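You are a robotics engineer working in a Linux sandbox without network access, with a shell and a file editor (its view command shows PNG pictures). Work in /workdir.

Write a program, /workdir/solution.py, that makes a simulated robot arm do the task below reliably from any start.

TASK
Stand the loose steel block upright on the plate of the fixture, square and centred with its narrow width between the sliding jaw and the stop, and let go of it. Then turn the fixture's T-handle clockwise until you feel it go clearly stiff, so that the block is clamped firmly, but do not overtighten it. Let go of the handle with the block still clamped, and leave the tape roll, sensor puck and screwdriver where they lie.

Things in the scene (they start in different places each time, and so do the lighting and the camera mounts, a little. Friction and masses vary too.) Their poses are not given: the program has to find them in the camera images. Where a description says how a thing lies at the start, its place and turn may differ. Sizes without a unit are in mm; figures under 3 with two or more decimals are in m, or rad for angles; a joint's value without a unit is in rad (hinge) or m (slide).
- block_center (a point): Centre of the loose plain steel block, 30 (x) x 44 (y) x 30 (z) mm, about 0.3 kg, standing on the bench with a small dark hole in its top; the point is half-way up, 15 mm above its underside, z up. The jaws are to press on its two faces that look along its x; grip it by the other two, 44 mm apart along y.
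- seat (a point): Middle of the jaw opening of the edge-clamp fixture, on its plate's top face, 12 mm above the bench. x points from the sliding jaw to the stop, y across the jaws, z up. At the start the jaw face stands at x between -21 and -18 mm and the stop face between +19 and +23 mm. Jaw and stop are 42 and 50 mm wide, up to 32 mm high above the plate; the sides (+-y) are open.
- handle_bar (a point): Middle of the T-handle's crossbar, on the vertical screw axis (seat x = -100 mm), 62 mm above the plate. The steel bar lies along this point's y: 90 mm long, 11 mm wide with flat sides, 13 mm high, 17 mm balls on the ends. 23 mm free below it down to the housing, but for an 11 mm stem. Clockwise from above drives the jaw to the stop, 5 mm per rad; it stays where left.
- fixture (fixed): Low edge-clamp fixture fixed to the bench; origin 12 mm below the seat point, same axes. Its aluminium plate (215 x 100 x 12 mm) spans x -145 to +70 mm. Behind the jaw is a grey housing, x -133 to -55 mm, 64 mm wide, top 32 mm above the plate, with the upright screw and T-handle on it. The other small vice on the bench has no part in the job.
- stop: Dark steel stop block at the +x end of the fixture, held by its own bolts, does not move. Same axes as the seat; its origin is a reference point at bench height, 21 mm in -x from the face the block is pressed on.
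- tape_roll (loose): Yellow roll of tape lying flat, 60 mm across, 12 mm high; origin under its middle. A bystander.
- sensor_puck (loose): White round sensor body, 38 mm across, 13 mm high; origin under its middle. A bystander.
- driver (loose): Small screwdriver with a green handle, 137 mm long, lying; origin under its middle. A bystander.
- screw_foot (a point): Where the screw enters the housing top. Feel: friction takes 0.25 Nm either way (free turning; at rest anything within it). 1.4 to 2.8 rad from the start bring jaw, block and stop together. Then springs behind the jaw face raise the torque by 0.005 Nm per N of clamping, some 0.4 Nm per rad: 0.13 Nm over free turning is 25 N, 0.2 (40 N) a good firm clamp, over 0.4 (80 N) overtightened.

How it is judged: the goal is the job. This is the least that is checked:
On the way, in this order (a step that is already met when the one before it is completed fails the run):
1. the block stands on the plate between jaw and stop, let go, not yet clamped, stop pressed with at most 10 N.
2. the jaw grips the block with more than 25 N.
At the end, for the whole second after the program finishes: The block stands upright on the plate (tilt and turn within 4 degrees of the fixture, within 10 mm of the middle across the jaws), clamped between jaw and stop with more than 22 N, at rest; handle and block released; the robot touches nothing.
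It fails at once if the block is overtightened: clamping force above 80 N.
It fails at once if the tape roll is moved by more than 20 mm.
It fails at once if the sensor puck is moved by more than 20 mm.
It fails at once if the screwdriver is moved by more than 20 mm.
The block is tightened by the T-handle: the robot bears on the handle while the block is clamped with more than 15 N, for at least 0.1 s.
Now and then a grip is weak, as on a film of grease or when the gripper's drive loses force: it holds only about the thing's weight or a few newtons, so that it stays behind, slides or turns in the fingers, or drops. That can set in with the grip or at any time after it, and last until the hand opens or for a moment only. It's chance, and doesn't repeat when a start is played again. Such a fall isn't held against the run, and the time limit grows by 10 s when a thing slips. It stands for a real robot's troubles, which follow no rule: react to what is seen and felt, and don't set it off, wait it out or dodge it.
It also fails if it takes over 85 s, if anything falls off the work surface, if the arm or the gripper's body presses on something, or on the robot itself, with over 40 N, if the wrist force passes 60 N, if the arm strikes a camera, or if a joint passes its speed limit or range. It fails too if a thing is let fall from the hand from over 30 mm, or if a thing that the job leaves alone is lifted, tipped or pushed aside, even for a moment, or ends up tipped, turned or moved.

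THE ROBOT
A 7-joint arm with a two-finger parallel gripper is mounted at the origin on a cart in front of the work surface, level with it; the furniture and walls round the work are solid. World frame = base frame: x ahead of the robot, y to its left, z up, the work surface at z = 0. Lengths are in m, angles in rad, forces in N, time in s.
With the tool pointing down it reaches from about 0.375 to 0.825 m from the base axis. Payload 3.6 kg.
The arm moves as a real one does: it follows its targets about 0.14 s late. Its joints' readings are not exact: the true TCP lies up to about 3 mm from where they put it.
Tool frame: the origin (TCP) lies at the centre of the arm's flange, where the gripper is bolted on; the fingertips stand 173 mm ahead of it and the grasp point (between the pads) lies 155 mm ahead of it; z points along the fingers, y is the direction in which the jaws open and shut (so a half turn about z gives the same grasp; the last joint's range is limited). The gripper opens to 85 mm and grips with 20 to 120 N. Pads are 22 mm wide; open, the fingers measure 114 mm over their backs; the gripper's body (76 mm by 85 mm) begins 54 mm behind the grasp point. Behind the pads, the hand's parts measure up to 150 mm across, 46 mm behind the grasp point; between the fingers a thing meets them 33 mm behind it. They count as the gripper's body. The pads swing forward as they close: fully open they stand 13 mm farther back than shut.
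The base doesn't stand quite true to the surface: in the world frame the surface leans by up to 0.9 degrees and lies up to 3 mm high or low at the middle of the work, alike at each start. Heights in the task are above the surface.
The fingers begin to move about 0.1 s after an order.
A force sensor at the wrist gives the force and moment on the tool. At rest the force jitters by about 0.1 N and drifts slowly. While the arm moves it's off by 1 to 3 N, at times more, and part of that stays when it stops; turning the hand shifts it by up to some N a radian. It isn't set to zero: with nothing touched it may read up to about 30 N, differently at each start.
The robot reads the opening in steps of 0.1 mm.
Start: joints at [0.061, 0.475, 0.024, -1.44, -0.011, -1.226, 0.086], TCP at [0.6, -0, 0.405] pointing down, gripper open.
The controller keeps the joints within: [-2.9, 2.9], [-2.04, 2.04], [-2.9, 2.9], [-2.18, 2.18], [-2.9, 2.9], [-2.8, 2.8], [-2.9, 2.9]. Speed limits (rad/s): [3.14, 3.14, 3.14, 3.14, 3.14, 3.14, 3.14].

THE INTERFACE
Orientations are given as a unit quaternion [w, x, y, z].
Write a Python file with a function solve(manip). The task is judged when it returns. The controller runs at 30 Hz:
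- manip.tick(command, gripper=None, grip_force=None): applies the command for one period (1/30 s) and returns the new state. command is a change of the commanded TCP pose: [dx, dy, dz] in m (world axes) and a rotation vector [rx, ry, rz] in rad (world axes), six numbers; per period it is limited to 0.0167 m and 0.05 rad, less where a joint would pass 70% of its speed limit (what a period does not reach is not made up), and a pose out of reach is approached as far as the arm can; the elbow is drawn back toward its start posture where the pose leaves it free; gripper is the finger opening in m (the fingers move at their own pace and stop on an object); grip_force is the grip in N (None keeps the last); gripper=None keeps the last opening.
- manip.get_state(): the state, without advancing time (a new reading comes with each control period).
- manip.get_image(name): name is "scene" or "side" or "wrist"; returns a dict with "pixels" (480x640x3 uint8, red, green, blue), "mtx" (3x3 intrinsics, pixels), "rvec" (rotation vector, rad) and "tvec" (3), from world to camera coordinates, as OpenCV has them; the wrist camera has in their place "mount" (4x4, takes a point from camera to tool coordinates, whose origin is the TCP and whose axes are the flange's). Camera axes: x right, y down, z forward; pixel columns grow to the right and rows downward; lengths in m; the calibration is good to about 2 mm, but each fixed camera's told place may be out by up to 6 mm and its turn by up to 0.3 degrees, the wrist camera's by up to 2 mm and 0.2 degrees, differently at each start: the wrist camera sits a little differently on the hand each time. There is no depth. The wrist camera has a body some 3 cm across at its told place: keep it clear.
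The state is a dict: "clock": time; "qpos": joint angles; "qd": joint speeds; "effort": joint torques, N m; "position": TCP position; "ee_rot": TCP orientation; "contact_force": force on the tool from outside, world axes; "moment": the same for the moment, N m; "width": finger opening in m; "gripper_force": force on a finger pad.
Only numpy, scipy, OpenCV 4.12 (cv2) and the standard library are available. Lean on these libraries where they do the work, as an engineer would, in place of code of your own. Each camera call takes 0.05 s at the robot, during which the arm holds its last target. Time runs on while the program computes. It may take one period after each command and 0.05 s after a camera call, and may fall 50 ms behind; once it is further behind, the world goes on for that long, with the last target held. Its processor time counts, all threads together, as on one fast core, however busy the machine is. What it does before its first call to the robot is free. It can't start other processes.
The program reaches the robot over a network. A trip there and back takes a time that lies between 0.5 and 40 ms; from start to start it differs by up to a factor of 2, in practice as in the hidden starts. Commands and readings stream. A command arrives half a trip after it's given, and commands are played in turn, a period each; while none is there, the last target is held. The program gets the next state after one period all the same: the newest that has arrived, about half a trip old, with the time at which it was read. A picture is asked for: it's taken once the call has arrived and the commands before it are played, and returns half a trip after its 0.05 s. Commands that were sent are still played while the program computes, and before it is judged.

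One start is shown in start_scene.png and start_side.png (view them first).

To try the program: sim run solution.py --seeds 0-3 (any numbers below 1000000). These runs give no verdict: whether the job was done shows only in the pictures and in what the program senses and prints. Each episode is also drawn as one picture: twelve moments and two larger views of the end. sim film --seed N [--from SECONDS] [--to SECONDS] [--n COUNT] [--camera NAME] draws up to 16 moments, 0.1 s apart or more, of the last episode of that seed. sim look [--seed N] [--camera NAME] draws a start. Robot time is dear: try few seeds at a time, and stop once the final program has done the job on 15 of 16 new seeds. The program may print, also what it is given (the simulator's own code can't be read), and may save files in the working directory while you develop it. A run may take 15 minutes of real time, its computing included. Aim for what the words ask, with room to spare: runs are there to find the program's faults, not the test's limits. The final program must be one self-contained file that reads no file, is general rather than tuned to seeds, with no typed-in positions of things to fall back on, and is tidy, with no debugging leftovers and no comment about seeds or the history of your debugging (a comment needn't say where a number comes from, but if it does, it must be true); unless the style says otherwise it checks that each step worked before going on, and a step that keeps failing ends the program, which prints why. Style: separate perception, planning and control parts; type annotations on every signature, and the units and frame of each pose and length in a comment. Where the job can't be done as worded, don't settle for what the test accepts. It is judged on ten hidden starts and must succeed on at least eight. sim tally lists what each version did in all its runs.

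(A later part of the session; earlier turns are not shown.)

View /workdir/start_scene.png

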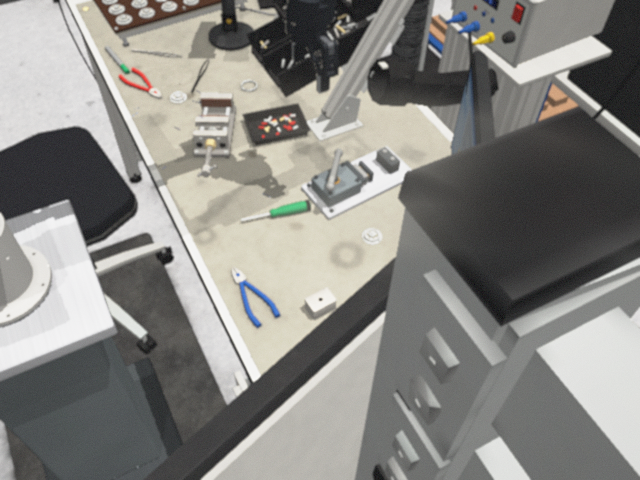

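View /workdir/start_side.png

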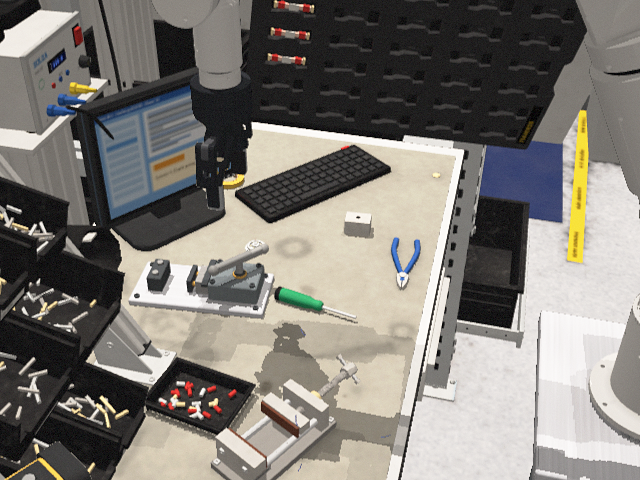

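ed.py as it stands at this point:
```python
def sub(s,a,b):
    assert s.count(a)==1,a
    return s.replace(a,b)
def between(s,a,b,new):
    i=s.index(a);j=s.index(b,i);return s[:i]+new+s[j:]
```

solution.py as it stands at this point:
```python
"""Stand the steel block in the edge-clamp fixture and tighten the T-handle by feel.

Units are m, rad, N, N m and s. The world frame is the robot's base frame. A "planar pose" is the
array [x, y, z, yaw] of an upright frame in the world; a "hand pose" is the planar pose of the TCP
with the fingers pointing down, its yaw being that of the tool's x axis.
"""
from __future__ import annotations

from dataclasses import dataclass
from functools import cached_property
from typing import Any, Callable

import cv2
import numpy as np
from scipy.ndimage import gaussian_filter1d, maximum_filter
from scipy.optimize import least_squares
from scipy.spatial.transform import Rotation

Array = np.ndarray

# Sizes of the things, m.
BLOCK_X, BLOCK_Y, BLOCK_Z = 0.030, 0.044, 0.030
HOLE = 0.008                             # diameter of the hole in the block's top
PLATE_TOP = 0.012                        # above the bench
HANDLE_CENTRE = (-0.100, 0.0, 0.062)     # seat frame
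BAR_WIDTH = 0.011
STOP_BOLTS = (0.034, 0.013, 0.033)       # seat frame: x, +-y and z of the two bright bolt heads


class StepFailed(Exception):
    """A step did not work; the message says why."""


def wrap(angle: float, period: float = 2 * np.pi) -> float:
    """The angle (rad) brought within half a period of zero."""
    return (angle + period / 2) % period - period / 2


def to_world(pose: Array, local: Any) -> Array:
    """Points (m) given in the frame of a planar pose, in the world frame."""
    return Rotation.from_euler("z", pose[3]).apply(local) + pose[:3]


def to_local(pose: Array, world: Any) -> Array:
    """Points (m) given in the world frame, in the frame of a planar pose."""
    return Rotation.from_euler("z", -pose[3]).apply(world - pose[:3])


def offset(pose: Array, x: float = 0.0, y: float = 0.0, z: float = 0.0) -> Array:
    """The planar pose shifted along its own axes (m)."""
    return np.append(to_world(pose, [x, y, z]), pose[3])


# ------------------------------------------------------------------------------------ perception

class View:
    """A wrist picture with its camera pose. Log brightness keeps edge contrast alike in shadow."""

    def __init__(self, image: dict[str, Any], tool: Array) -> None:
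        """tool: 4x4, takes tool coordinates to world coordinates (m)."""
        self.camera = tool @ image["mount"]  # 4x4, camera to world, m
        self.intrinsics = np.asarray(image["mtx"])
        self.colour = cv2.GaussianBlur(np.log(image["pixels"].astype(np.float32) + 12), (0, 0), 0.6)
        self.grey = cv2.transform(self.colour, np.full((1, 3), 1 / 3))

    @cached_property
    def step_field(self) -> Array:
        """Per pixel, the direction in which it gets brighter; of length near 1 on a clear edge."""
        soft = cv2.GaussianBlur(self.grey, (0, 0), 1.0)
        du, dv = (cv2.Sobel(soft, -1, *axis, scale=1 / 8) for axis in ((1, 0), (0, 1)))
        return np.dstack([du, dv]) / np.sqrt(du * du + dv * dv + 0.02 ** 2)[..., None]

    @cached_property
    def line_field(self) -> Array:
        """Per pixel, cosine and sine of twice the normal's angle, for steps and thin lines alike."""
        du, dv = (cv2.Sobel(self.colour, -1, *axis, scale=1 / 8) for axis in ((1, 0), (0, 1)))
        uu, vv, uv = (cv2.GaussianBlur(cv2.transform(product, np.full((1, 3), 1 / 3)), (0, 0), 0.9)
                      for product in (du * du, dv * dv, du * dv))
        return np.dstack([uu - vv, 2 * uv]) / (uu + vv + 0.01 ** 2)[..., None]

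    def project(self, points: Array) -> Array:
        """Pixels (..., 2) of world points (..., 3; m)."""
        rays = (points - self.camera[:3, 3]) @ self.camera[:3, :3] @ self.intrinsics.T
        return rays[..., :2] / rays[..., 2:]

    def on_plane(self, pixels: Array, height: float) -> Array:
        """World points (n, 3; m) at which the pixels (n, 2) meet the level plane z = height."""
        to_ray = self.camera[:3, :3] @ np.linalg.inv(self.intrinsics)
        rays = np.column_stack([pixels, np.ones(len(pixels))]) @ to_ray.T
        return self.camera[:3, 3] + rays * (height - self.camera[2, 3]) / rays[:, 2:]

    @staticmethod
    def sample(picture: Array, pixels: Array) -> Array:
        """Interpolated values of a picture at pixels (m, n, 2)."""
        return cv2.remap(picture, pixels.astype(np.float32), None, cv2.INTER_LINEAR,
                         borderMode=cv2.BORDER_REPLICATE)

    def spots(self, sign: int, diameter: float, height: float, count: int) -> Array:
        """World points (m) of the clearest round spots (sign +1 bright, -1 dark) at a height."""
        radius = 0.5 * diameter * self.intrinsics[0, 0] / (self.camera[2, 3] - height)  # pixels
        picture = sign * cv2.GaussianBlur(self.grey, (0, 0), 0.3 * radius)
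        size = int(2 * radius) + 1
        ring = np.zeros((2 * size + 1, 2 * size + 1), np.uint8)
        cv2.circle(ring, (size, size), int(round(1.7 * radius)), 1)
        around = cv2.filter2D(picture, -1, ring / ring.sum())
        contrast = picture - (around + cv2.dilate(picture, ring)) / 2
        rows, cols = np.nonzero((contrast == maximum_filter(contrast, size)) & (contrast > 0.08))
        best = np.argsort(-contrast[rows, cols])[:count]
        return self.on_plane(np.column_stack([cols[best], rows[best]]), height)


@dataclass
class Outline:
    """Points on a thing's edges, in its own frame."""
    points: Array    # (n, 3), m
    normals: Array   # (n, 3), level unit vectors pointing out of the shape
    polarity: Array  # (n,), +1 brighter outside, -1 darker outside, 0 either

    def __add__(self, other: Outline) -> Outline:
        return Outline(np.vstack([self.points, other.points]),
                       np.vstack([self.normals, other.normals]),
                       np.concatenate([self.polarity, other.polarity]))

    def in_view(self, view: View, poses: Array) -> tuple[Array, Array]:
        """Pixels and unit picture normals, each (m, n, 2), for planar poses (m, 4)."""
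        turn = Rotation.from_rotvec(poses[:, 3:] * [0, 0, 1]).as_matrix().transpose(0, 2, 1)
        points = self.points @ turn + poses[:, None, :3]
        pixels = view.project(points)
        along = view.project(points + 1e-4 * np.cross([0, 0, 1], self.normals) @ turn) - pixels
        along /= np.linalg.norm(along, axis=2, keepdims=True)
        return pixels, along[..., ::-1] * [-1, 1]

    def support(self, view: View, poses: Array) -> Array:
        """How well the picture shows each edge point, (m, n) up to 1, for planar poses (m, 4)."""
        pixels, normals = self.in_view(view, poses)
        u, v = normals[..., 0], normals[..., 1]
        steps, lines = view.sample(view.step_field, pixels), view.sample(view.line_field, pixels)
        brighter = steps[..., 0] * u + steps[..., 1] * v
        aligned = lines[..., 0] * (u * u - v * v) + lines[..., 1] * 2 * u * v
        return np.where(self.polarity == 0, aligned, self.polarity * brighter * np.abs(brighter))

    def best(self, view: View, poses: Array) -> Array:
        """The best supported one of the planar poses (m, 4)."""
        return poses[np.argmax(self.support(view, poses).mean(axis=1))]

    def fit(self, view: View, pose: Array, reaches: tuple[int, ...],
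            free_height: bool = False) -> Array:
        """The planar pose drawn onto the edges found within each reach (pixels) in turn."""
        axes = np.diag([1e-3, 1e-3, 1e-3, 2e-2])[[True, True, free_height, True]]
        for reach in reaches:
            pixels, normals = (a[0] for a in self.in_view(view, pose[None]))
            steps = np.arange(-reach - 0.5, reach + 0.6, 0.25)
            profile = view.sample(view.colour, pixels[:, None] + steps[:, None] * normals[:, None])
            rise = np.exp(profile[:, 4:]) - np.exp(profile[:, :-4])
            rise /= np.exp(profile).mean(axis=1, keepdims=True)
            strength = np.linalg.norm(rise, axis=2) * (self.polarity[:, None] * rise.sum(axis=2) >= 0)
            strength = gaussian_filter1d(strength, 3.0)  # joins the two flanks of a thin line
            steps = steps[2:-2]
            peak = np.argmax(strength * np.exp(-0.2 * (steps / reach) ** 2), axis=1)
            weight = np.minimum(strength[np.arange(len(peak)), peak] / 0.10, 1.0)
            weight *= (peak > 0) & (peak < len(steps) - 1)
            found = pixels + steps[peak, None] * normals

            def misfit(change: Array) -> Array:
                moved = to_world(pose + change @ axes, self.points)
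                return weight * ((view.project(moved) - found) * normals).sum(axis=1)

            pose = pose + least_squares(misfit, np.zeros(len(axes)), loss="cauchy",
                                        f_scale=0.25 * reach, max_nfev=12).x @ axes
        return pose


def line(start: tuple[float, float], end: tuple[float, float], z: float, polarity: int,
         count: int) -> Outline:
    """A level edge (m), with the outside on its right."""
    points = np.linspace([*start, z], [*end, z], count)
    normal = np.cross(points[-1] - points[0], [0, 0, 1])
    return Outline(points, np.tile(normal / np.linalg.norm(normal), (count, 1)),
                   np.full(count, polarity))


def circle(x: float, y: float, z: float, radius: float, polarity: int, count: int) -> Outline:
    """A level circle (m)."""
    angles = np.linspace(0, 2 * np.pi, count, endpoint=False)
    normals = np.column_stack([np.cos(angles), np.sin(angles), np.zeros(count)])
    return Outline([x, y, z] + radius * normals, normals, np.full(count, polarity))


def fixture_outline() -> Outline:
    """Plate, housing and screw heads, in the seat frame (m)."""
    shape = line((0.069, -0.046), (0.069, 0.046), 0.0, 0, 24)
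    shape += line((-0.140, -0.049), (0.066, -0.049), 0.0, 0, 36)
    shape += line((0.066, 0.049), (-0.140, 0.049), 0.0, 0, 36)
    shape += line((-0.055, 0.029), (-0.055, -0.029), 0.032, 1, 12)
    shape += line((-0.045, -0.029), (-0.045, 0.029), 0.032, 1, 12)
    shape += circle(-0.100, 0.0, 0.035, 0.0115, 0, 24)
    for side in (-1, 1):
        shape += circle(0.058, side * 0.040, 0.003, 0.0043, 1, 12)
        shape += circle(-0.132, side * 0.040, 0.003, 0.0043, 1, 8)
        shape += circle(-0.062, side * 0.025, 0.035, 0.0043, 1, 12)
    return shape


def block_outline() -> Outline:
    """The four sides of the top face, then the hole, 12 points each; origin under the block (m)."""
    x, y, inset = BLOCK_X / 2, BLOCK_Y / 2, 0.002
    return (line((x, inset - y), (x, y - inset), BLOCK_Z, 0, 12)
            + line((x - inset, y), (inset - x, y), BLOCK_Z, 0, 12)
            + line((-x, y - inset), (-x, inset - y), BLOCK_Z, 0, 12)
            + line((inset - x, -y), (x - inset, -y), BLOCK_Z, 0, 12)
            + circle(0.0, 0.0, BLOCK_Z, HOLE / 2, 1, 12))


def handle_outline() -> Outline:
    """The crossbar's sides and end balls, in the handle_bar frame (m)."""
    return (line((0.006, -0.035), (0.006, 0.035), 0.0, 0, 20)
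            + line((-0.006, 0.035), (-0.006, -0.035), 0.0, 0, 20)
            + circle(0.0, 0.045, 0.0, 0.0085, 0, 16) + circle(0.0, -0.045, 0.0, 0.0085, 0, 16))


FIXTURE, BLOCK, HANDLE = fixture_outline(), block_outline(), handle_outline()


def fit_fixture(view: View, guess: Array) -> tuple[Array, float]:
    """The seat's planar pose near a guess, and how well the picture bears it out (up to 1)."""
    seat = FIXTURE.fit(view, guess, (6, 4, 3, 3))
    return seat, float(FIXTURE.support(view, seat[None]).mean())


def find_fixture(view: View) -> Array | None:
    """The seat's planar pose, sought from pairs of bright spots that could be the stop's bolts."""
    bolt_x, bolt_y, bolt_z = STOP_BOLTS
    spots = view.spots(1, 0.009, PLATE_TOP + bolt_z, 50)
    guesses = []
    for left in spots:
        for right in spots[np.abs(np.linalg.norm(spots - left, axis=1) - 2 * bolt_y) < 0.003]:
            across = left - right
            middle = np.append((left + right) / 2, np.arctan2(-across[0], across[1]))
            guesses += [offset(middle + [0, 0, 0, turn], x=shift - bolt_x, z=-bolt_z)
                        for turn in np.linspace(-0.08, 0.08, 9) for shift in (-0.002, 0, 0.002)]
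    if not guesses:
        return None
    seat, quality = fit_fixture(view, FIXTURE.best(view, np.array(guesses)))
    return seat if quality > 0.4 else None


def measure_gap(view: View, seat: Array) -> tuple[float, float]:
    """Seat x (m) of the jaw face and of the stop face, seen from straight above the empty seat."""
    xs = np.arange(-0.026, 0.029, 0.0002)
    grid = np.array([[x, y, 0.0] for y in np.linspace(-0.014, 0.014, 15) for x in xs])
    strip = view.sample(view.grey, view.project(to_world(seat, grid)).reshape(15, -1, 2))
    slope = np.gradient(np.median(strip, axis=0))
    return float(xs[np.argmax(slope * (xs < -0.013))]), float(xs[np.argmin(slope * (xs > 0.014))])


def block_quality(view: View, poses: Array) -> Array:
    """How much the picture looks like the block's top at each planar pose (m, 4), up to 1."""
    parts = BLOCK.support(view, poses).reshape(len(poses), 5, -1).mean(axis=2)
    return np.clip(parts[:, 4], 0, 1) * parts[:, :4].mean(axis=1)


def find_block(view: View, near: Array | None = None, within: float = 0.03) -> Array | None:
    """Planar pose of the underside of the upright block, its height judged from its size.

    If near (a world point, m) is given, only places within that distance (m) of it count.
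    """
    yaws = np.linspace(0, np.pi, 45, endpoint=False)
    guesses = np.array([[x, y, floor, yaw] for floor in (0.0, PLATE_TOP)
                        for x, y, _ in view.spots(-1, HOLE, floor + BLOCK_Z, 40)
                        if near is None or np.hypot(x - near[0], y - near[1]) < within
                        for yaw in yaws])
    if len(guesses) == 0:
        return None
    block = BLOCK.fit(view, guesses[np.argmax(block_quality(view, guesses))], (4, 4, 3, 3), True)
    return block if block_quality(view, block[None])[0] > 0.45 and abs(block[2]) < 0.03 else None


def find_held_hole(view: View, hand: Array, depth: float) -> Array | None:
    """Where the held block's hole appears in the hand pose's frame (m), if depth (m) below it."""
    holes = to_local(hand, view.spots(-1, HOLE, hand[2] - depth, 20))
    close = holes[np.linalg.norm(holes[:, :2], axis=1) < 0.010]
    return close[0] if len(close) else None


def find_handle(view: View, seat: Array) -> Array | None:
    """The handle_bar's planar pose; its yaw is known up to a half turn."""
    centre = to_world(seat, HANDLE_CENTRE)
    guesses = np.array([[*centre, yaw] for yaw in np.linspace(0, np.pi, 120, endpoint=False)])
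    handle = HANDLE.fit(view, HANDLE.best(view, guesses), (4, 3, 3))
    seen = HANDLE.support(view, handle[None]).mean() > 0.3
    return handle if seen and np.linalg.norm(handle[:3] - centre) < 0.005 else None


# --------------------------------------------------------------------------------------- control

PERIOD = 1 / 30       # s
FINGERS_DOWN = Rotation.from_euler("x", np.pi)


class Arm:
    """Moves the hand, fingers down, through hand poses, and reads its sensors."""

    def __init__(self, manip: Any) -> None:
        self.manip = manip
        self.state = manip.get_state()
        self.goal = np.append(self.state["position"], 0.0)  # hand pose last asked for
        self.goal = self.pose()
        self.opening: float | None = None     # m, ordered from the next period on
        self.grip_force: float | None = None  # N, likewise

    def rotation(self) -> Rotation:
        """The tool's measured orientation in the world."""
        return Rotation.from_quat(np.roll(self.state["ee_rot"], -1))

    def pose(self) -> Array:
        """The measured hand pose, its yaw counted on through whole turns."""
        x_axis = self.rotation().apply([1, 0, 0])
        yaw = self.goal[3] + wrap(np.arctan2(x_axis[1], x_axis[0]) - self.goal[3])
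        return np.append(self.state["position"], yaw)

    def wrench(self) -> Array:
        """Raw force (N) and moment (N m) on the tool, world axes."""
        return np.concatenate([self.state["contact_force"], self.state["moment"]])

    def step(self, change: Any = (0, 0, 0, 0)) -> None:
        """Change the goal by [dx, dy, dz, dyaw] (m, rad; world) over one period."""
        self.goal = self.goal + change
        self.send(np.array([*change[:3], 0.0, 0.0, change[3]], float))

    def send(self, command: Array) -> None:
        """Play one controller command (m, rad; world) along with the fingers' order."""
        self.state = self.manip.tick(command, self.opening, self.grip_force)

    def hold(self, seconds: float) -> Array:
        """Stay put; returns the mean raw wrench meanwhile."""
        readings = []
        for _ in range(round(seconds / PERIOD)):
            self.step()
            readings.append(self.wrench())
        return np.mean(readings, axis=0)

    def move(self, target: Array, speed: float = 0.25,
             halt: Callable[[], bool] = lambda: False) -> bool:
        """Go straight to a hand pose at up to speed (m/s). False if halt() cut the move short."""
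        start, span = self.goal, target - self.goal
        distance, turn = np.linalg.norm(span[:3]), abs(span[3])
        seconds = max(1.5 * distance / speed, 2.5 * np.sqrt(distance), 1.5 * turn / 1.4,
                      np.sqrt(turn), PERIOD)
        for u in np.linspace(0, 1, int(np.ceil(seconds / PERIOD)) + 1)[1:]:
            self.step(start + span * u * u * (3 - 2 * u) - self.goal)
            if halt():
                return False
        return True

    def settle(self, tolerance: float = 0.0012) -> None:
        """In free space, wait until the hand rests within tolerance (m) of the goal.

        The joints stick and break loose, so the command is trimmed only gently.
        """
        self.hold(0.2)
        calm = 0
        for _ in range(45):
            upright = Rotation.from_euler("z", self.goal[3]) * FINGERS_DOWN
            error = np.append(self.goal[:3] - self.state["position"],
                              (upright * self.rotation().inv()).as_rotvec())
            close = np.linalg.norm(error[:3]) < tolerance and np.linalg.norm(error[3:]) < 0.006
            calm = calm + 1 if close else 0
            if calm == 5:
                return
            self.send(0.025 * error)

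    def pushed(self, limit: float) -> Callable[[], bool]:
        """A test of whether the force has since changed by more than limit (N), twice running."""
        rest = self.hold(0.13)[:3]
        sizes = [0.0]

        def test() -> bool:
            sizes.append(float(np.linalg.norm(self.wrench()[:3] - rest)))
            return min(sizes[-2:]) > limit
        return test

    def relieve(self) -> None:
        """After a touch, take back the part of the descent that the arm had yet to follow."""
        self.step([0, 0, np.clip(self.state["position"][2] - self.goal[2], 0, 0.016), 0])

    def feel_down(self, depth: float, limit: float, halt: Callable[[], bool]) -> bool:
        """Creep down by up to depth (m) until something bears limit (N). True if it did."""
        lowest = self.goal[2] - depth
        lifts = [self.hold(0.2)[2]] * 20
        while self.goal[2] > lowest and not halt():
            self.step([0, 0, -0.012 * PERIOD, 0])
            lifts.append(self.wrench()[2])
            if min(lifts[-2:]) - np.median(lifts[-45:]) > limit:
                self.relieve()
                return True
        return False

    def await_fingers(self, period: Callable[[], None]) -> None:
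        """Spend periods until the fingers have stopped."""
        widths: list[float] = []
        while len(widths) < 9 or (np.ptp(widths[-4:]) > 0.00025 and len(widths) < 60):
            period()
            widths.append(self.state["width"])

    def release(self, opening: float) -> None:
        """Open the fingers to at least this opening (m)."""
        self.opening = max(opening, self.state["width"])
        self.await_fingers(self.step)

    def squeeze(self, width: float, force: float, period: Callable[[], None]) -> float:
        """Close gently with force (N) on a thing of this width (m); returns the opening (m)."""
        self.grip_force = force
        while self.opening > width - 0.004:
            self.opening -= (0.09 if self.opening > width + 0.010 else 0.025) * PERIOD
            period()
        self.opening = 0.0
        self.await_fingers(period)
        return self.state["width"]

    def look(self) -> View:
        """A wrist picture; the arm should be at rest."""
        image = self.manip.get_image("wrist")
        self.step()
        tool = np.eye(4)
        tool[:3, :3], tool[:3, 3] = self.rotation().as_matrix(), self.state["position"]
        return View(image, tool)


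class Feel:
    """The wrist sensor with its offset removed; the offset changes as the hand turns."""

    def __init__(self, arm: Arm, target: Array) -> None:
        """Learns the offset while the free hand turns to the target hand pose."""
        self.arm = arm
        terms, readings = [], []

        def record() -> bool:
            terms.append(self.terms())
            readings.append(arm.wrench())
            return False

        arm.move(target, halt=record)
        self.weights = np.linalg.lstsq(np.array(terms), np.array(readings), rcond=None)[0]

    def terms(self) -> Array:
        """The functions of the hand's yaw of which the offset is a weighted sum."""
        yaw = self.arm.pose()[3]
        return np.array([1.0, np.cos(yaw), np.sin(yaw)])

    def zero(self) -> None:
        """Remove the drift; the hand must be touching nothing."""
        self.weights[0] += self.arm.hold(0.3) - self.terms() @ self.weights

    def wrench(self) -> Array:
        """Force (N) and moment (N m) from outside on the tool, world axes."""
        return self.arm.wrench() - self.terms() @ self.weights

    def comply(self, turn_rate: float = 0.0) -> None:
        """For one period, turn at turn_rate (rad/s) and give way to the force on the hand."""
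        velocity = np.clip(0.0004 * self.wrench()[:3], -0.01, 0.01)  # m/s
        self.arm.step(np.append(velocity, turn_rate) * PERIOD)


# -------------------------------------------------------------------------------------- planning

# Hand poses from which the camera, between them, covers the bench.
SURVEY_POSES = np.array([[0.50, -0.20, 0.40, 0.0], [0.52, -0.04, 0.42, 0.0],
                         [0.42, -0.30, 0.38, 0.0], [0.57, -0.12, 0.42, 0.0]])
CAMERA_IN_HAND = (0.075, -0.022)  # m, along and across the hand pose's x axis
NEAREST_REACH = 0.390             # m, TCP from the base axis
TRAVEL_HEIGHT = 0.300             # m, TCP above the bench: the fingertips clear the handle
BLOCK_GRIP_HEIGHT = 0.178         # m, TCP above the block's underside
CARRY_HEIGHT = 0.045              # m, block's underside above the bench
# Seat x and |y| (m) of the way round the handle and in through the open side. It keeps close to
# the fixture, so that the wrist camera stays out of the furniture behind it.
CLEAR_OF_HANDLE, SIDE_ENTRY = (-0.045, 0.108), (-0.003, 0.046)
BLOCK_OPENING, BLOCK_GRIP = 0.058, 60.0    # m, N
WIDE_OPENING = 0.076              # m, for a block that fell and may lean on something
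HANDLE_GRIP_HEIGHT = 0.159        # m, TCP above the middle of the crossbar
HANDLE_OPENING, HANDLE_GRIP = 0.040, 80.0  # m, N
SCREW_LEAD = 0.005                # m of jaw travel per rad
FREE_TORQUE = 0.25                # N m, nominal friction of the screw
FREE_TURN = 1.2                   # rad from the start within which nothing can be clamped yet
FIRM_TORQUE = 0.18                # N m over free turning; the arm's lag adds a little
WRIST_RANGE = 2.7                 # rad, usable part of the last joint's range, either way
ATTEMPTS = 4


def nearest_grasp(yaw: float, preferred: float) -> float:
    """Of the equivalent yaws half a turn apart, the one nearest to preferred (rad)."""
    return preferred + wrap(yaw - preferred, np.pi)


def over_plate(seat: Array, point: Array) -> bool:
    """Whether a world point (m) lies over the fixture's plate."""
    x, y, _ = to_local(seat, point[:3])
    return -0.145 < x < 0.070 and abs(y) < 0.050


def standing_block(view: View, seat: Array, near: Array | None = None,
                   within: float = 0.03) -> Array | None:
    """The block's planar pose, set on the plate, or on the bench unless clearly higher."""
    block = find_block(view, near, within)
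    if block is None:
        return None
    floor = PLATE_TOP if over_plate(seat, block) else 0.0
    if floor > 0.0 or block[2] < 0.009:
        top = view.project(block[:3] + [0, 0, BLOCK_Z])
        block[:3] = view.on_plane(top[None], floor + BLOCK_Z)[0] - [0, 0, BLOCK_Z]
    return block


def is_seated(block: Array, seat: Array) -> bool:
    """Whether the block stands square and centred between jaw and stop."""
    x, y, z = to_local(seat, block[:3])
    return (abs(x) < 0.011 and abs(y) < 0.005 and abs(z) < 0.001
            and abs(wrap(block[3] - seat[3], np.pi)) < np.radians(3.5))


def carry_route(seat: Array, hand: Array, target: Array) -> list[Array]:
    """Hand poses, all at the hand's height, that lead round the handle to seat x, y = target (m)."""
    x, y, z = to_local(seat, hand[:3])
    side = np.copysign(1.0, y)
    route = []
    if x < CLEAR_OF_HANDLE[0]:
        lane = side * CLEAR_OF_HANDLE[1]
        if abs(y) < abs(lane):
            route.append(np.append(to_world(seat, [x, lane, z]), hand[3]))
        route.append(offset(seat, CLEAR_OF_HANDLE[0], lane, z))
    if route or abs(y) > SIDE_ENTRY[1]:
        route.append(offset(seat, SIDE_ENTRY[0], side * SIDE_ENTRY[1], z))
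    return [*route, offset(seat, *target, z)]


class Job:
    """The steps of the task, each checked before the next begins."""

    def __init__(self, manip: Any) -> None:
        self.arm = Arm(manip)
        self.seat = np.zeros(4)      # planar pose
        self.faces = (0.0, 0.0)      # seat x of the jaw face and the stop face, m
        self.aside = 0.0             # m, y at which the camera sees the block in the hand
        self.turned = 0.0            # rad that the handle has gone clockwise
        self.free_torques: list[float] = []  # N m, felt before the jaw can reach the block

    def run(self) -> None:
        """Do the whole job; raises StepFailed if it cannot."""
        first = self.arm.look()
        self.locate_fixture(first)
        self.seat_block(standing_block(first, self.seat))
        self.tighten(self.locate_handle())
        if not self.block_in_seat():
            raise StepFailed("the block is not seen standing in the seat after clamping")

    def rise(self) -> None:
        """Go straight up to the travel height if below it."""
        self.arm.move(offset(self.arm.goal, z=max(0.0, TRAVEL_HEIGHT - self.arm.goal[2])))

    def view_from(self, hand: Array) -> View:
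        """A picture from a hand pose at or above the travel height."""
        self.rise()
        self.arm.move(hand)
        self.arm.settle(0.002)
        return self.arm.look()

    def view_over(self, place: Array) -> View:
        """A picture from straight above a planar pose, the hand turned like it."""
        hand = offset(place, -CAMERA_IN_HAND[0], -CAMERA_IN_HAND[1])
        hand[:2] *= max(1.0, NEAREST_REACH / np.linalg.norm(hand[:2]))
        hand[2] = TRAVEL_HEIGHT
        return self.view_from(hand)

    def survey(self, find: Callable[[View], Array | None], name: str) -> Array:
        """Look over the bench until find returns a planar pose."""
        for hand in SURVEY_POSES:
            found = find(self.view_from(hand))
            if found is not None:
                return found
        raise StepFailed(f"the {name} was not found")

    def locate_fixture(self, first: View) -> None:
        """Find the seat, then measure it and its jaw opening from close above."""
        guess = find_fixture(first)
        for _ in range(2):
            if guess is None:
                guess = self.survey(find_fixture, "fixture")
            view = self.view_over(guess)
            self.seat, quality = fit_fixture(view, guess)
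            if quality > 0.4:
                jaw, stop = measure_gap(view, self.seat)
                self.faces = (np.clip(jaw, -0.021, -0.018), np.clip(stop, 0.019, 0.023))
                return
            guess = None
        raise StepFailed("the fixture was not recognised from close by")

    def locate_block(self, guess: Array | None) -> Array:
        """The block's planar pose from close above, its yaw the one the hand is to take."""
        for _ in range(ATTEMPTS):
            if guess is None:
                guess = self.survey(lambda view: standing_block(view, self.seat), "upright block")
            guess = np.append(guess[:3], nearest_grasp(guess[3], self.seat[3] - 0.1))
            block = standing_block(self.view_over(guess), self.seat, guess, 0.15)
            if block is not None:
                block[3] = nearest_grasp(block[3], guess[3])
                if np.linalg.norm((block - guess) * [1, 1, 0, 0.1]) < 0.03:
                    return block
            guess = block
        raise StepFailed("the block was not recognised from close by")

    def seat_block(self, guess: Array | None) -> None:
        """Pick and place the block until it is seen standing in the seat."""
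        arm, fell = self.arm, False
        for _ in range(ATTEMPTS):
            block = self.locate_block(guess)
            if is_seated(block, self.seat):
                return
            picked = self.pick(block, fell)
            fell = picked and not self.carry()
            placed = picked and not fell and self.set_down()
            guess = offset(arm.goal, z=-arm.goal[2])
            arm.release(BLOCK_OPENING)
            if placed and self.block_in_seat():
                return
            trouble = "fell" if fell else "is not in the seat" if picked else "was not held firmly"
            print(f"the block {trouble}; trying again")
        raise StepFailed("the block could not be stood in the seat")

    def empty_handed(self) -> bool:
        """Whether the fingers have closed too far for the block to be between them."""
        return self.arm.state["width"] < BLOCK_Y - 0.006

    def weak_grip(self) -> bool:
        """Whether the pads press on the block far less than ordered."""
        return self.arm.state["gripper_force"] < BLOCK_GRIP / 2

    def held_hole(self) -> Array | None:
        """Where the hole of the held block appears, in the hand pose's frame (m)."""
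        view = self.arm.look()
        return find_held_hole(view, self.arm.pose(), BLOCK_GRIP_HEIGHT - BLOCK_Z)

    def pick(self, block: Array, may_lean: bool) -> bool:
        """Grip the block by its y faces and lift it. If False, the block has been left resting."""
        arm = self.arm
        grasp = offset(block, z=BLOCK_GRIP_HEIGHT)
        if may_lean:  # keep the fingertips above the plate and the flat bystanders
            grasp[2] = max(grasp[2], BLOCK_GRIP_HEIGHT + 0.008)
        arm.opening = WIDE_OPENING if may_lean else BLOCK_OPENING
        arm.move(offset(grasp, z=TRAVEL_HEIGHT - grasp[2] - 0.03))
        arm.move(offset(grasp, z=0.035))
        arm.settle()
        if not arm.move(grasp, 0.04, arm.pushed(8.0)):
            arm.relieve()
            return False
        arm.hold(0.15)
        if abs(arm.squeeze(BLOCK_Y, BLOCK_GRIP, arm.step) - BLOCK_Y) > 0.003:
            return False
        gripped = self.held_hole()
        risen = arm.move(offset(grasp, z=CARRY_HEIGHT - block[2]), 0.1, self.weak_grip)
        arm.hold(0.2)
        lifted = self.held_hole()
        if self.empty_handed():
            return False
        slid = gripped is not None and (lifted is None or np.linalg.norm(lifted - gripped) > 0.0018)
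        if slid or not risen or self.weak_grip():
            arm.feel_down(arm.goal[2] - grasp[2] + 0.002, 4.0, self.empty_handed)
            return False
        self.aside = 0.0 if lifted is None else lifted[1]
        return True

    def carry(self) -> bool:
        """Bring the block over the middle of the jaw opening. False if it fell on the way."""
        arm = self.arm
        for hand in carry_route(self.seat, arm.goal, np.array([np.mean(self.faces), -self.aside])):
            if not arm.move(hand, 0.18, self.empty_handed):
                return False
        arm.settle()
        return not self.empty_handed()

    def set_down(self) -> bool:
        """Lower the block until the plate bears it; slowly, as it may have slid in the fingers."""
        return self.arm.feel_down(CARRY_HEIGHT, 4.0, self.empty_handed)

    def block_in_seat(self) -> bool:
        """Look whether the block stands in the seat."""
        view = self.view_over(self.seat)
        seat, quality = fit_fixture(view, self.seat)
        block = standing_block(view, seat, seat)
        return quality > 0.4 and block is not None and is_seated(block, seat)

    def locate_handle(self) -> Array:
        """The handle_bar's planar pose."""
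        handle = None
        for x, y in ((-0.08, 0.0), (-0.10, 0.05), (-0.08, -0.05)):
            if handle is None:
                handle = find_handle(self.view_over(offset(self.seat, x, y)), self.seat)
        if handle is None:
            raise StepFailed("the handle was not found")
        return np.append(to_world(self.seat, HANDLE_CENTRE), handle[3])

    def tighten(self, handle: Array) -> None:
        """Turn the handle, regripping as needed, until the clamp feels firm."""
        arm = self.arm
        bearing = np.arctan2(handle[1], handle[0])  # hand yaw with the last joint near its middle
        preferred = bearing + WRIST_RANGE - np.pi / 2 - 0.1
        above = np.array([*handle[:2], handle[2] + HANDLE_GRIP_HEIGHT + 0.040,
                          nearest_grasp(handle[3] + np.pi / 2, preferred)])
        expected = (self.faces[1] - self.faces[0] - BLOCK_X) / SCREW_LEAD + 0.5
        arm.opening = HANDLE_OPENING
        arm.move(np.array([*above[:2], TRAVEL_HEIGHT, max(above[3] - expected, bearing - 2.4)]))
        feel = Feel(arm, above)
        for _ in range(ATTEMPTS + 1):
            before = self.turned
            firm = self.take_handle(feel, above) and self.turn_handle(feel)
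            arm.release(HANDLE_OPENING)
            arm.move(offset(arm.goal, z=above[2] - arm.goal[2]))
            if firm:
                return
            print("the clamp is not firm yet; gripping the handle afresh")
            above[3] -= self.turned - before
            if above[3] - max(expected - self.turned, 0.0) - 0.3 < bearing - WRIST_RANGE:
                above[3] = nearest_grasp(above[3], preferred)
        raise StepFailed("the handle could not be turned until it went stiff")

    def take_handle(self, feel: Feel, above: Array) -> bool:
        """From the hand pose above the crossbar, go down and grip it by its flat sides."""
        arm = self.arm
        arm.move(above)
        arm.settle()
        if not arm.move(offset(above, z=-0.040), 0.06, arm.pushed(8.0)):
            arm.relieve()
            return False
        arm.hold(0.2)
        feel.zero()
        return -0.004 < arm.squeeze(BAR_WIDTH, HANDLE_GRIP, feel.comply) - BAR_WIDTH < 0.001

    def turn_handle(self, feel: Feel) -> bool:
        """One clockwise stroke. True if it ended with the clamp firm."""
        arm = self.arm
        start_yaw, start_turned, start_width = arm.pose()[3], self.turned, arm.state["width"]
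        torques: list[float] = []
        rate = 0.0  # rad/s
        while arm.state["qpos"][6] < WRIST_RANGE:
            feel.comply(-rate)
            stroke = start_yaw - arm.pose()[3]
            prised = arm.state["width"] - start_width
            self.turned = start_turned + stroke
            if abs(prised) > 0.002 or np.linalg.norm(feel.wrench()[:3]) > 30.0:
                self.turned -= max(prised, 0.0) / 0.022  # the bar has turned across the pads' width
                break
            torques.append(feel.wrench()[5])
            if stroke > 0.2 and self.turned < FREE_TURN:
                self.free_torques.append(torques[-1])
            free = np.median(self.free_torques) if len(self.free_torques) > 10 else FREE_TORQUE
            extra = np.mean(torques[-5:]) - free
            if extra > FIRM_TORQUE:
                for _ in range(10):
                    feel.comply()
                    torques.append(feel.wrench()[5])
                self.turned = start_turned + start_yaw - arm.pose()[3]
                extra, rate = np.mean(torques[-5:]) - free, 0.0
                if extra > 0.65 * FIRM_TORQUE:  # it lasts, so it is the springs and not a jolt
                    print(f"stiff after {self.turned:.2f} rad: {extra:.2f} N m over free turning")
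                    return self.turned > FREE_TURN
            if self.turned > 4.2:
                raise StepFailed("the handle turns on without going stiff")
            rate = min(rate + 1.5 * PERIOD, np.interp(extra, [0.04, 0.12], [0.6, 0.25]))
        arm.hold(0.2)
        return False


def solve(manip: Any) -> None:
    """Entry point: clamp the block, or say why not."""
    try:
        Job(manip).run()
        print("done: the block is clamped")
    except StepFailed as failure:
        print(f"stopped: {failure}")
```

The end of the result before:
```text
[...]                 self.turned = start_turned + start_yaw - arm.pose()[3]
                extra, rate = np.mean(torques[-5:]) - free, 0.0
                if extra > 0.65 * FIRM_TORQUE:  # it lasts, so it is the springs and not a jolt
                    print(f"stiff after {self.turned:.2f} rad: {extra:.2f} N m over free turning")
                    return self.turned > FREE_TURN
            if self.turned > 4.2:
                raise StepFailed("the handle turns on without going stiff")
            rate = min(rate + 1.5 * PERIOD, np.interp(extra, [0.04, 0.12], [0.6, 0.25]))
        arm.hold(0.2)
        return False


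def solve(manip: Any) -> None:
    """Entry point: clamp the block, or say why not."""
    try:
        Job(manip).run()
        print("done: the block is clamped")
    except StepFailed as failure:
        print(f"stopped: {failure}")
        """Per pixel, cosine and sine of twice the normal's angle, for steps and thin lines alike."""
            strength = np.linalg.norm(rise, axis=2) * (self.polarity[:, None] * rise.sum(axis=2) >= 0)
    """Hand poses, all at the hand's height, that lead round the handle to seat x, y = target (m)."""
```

```bash
cd /workdir; python3 - <<'E'
from ed import *
s=open('solution.py').read()
s=sub(s,"Per pixel, cosine and sine of twice the normal's angle, for steps and thin lines alike.","Per pixel, cosine and sine of twice the normal's angle, for steps and thin lines.")
s=sub(s,'''            strength = np.linalg.norm(rise, axis=2) * (self.polarity[:, None] * rise.sum(axis=2) >= 0)
''','''            right_way = self.polarity[:, None] * rise.sum(axis=2) >= 0
            strength = np.linalg.norm(rise, axis=2) * right_way
''')
s=sub(s,"Hand poses, all at the hand's height, that lead round the handle to seat x, y = target (m).","Hand poses, at the hand's height, that lead round the handle to seat x, y = target (m).")
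s=sub(s,'''    """Find the seat''','''    """Find the seat''') 
s=sub(s,"from dataclasses import dataclass\n","from dataclasses import dataclass\n")
s=sub(s,'''        for x, y in ((-0.08, 0.0), (-0.10, 0.05), (-0.08, -0.05)):
            if handle is None:
                handle = find_handle(self.view_over(offset(self.seat, x, y)), self.seat)
        if handle is None:
            raise StepFailed("the handle was not found")
        return np.append(to_world(self.seat, HANDLE_CENTRE), handle[3])
''','''        for x, y in ((-0.08, 0.0), (-0.10, 0.05), (-0.08, -0.05)):  # viewpoints, seat frame, m
            handle = find_handle(self.view_over(offset(self.seat, x, y)), self.seat)
            if handle is not None:
                return np.append(to_world(self.seat, HANDLE_CENTRE), handle[3])
        raise StepFailed("the handle was not found")
''')
s=sub(s,'''planar pose."""
        handle = None
''','''planar pose."""
''')
s=sub(s,'''        expected = (self.faces[1] - self.faces[0] - BLOCK_X) / SCREW_LEAD + 0.5
''','''        expected = (self.faces[1] - self.faces[0] - BLOCK_X) / SCREW_LEAD + 0.5  # rad to turn
''')
s=sub(s,'''        arm.opening = HANDLE_OPENING
''','''        arm.opening = HANDLE_OPENING
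        # The sensor's offset swings as much as the clamping torque, so rehearse the turn in the air.
'''.replace("The sensor's offset swings as much as the clamping torque, so rehearse the turn in the air.","The sensor's offset can swing more than the clamping torque: rehearse the turn in air."))
open('solution.py','w').write(s)
E
awk 'length>100' solution.py; python3 -c "
import solution as S,numpy as np;print(S.to_local(np.zeros(4),np.zeros((0,3))).shape)"; sed -n 245,470p solution.py; sim run solution.py --seeds 1000-1007
```

```text
(0, 3)
    return seat if quality > 0.4 else None


def measure_gap(view: View, seat: Array) -> tuple[float, float]:
    """Seat x (m) of the jaw face and of the stop face, seen from straight above the empty seat."""
    xs = np.arange(-0.026, 0.029, 0.0002)
    grid = np.array([[x, y, 0.0] for y in np.linspace(-0.014, 0.014, 15) for x in xs])
    strip = view.sample(view.grey, view.project(to_world(seat, grid)).reshape(15, -1, 2))
    slope = np.gradient(np.median(strip, axis=0))
    return float(xs[np.argmax(slope * (xs < -0.013))]), float(xs[np.argmin(slope * (xs > 0.014))])


def block_quality(view: View, poses: Array) -> Array:
    """How much the picture looks like the block's top at each planar pose (m, 4), up to 1."""
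    parts = BLOCK.support(view, poses).reshape(len(poses), 5, -1).mean(axis=2)
    return np.clip(parts[:, 4], 0, 1) * parts[:, :4].mean(axis=1)


def find_block(view: View, near: Array | None = None, within: float = 0.03) -> Array | None:
    """Planar pose of the underside of the upright block, its height judged from its size.

    If near (a world point, m) is given, only places within that distance (m) of it count.
    """
    yaws = np.linspace(0, np.pi, 45, endpoint=False)
    guesses = np.array([[x, y, floor, yaw] for floor in (0.0, PLATE_TOP)
                        for x, y, _ in view.spots(-1, HOLE, floor + BLOCK_Z, 40)
                        if near is None or np.hypot(x - near[0], y - near[1]) < within
                        for yaw in yaws])
    if len(guesses) == 0:
        return None
    block = BLOCK.fit(view, guesses[np.argmax(block_quality(view, guesses))], (4, 4, 3, 3), True)
    return block if block_quality(view, block[None])[0] > 0.45 and abs(block[2]) < 0.03 else None


def find_held_hole(view: View, hand: Array, depth: float) -> Array | None:
    """Where the held block's hole appears in the hand pose's frame (m), if depth (m) below it."""
    holes = to_local(hand, view.spots(-1, HOLE, hand[2] - depth, 20))
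    close = holes[np.linalg.norm(holes[:, :2], axis=1) < 0.010]
    return close[0] if len(close) else None


def find_handle(view: View, seat: Array) -> Array | None:
    """The handle_bar's planar pose; its yaw is known up to a half turn."""
    centre = to_world(seat, HANDLE_CENTRE)
    guesses = np.array([[*centre, yaw] for yaw in np.linspace(0, np.pi, 120, endpoint=False)])
    handle = HANDLE.fit(view, HANDLE.best(view, guesses), (4, 3, 3))
    seen = HANDLE.support(view, handle[None]).mean() > 0.3
    return handle if seen and np.linalg.norm(handle[:3] - centre) < 0.005 else None


# --------------------------------------------------------------------------------------- control

PERIOD = 1 / 30       # s
FINGERS_DOWN = Rotation.from_euler("x", np.pi)


class Arm:
    """Moves the hand, fingers down, through hand poses, and reads its sensors."""

    def __init__(self, manip: Any) -> None:
        self.manip = manip
        self.state = manip.get_state()
        self.goal = np.append(self.state["position"], 0.0)  # hand pose last asked for
        self.goal = self.pose()
        self.opening: float | None = None     # m, ordered from the next period on
        self.grip_force: float | None = None  # N, likewise

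    def rotation(self) -> Rotation:
        """The tool's measured orientation in the world."""
        return Rotation.from_quat(np.roll(self.state["ee_rot"], -1))

    def pose(self) -> Array:
        """The measured hand pose, its yaw counted on through whole turns."""
        x_axis = self.rotation().apply([1, 0, 0])
        yaw = self.goal[3] + wrap(np.arctan2(x_axis[1], x_axis[0]) - self.goal[3])
        return np.append(self.state["position"], yaw)

    def wrench(self) -> Array:
        """Raw force (N) and moment (N m) on the tool, world axes."""
        return np.concatenate([self.state["contact_force"], self.state["moment"]])

    def step(self, change: Any = (0, 0, 0, 0)) -> None:
        """Change the goal by [dx, dy, dz, dyaw] (m, rad; world) over one period."""
        self.goal = self.goal + change
        self.send(np.array([*change[:3], 0.0, 0.0, change[3]], float))

    def send(self, command: Array) -> None:
        """Play one controller command (m, rad; world) along with the fingers' order."""
        self.state = self.manip.tick(command, self.opening, self.grip_force)

    def hold(self, seconds: float) -> Array:
        """Stay put; returns the mean raw wrench meanwhile."""
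        readings = []
        for _ in range(round(seconds / PERIOD)):
            self.step()
            readings.append(self.wrench())
        return np.mean(readings, axis=0)

    def move(self, target: Array, speed: float = 0.25,
             halt: Callable[[], bool] = lambda: False) -> bool:
        """Go straight to a hand pose at up to speed (m/s). False if halt() cut the move short."""
        start, span = self.goal, target - self.goal
        distance, turn = np.linalg.norm(span[:3]), abs(span[3])
        seconds = max(1.5 * distance / speed, 2.5 * np.sqrt(distance), 1.5 * turn / 1.4,
                      np.sqrt(turn), PERIOD)
        for u in np.linspace(0, 1, int(np.ceil(seconds / PERIOD)) + 1)[1:]:
            self.step(start + span * u * u * (3 - 2 * u) - self.goal)
            if halt():
                return False
        return True

    def settle(self, tolerance: float = 0.0012) -> None:
        """In free space, wait until the hand rests within tolerance (m) of the goal.

        The joints stick and break loose, so the command is trimmed only gently.
        """
        self.hold(0.2)
        calm = 0
        for _ in range(45):
            upright = Rotation.from_euler("z", self.goal[3]) * FINGERS_DOWN
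            error = np.append(self.goal[:3] - self.state["position"],
                              (upright * self.rotation().inv()).as_rotvec())
            close = np.linalg.norm(error[:3]) < tolerance and np.linalg.norm(error[3:]) < 0.006
            calm = calm + 1 if close else 0
            if calm == 5:
                return
            self.send(0.025 * error)

    def pushed(self, limit: float) -> Callable[[], bool]:
        """A test of whether the force has since changed by more than limit (N), twice running."""
        rest = self.hold(0.13)[:3]
        sizes = [0.0]

        def test() -> bool:
            sizes.append(float(np.linalg.norm(self.wrench()[:3] - rest)))
            return min(sizes[-2:]) > limit
        return test

    def relieve(self) -> None:
        """After a touch, take back the part of the descent that the arm had yet to follow."""
        self.step([0, 0, np.clip(self.state["position"][2] - self.goal[2], 0, 0.016), 0])

    def feel_down(self, depth: float, limit: float, halt: Callable[[], bool]) -> bool:
        """Creep down by up to depth (m) until something bears limit (N). True if it did."""
        lowest = self.goal[2] - depth
        lifts = [self.hold(0.2)[2]] * 20
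        while self.goal[2] > lowest and not halt():
            self.step([0, 0, -0.012 * PERIOD, 0])
            lifts.append(self.wrench()[2])
            if min(lifts[-2:]) - np.median(lifts[-45:]) > limit:
                self.relieve()
                return True
        return False

    def await_fingers(self, period: Callable[[], None]) -> None:
        """Spend periods until the fingers have stopped."""
        widths: list[float] = []
        while len(widths) < 9 or (np.ptp(widths[-4:]) > 0.00025 and len(widths) < 60):
            period()
            widths.append(self.state["width"])

    def release(self, opening: float) -> None:
        """Open the fingers to at least this opening (m)."""
        self.opening = max(opening, self.state["width"])
        self.await_fingers(self.step)

    def squeeze(self, width: float, force: float, period: Callable[[], None]) -> float:
        """Close gently with force (N) on a thing of this width (m); returns the opening (m)."""
        self.grip_force = force
        while self.opening > width - 0.004:
            self.opening -= (0.09 if self.opening > width + 0.010 else 0.025) * PERIOD
            period()
        self.opening = 0.0
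        self.await_fingers(period)
        return self.state["width"]

    def look(self) -> View:
        """A wrist picture; the arm should be at rest."""
        image = self.manip.get_image("wrist")
        self.step()
        tool = np.eye(4)
        tool[:3, :3], tool[:3, 3] = self.rotation().as_matrix(), self.state["position"]
        return View(image, tool)


class Feel:
    """The wrist sensor with its offset removed; the offset changes as the hand turns."""

    def __init__(self, arm: Arm, target: Array) -> None:
        """Learns the offset while the free hand turns to the target hand pose."""
        self.arm = arm
        terms, readings = [], []

        def record() -> bool:
            terms.append(self.terms())
            readings.append(arm.wrench())
            return False

        arm.move(target, halt=record)
        self.weights = np.linalg.lstsq(np.array(terms), np.array(readings), rcond=None)[0]

    def terms(self) -> Array:
        """The functions of the hand's yaw of which the offset is a weighted sum."""
        yaw = self.arm.pose()[3]
        return np.array([1.0, np.cos(yaw), np.sin(yaw)])

    def zero(self) -> None:
        """Remove the drift; the hand must be touching nothing."""
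        self.weights[0] += self.arm.hold(0.3) - self.terms() @ self.weights

    def wrench(self) -> Array:
        """Force (N) and moment (N m) from outside on the tool, world axes."""
        return self.arm.wrench() - self.terms() @ self.weights

    def comply(self, turn_rate: float = 0.0) -> None:
        """For one period, turn at turn_rate (rad/s) and give way to the force on the hand."""
        velocity = np.clip(0.0004 * self.wrench()[:3], -0.01, 0.01)  # m/s
        self.arm.step(np.append(velocity, turn_rate) * PERIOD)


# -------------------------------------------------------------------------------------- planning

# Hand poses from which the camera, between them, covers the bench.
SURVEY_POSES = np.array([[0.50, -0.20, 0.40, 0.0], [0.52, -0.04, 0.42, 0.0],
                         [0.42, -0.30, 0.38, 0.0], [0.57, -0.12, 0.42, 0.0]])
CAMERA_IN_HAND = (0.075, -0.022)  # m, along and across the hand pose's x axis
seed 1000: ran (46.08 s, 0.71 s of it while the program computed)
  peaks (forces smoothed over 0.04 s; joint_speed as a share of its limit): {'wrist_N': 11.39, 'joint_speed': 0.39}
  printed:
    the block was not held firmly; trying again
    stiff after 2.30 rad: 0.20 N m over free turning
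    done: the block is clamped
seed 1001: ran (37.68 s, 0.44 s of it while the program computed)
  peaks (forces smoothed over 0.04 s; joint_speed as a share of its limit): {'wrist_N': 19.02, 'joint_speed': 0.39}
  printed:
    stiff after 2.60 rad: 0.20 N m over free turning
    done: the block is clamped
seed 1002: ran (41.29 s, 0.7 s of it while the program computed)
  peaks (forces smoothed over 0.04 s; joint_speed as a share of its limit): {'wrist_N': 10.96, 'joint_speed': 0.4}
  printed:
    stiff after 2.71 rad: 0.20 N m over free turning
    done: the block is clamped
seed 1003: ran (39.74 s, 0.61 s of it while the program computed)
  peaks (forces smoothed over 0.04 s; joint_speed as a share of its limit): {'wrist_N': 15.06, 'joint_speed': 0.4}
  printed:
    stiff after 2.87 rad: 0.20 N m over free turning
    done: the block is clamped
seed 1004: ran (39.83 s, 0.42 s of it while the program computed)
  peaks (forces smoothed over 0.04 s; joint_speed as a share of its limit): {'wrist_N': 11.57, 'joint_speed': 0.4}
  printed:
    stiff after 2.60 rad: 0.20 N m over free turning
    done: the block is clamped
seed 1005: ran (38.21 s, 0.39 s of it while the program computed)
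  peaks (forces smoothed over 0.04 s; joint_speed as a share of its limit): {'wrist_N': 16.79, 'joint_speed': 0.39}
  printed:
    stiff after 2.77 rad: 0.20 N m over free turning
    done: the block is clamped
seed 1006: ran (35.72 s, 0.68 s of it while the program computed)
  peaks (forces smoothed over 0.04 s; joint_speed as a share of its limit): {'wrist_N': 11.8, 'joint_speed': 0.39}
  printed:
    stiff after 2.23 rad: 0.20 N m over free turning
    done: the block is clamped
seed 1007: ran (39.19 s, 0.56 s of it while the program computed)
  peaks (forces smoothed over 0.04 s; joint_speed as a share of its limit): {'wrist_N': 15.72, 'joint_speed': 0.39}
  printed:
    stiff after 2.72 rad: 0.21 N m over free turning
    done: the block is clamped
seed 1000 drawn, picture: /workdir/pics/film_26_1000.png
seed 1001 drawn, picture: /workdir/pics/film_26_1001.png
seed 1002 drawn, picture: /workdir/pics/film_26_1002.png
seed 1003 drawn, picture: /workdir/pics/film_26_1003.png
seed 1004 drawn, picture: /workdir/pics/film_26_1004.png
seed 1005 drawn, picture: /workdir/pics/film_26_1005.png
seed 1006 drawn, picture: /workdir/pics/film_26_1006.png
seed 1007 drawn, picture: /workdir/pics/film_26_1007.png
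8 run
```

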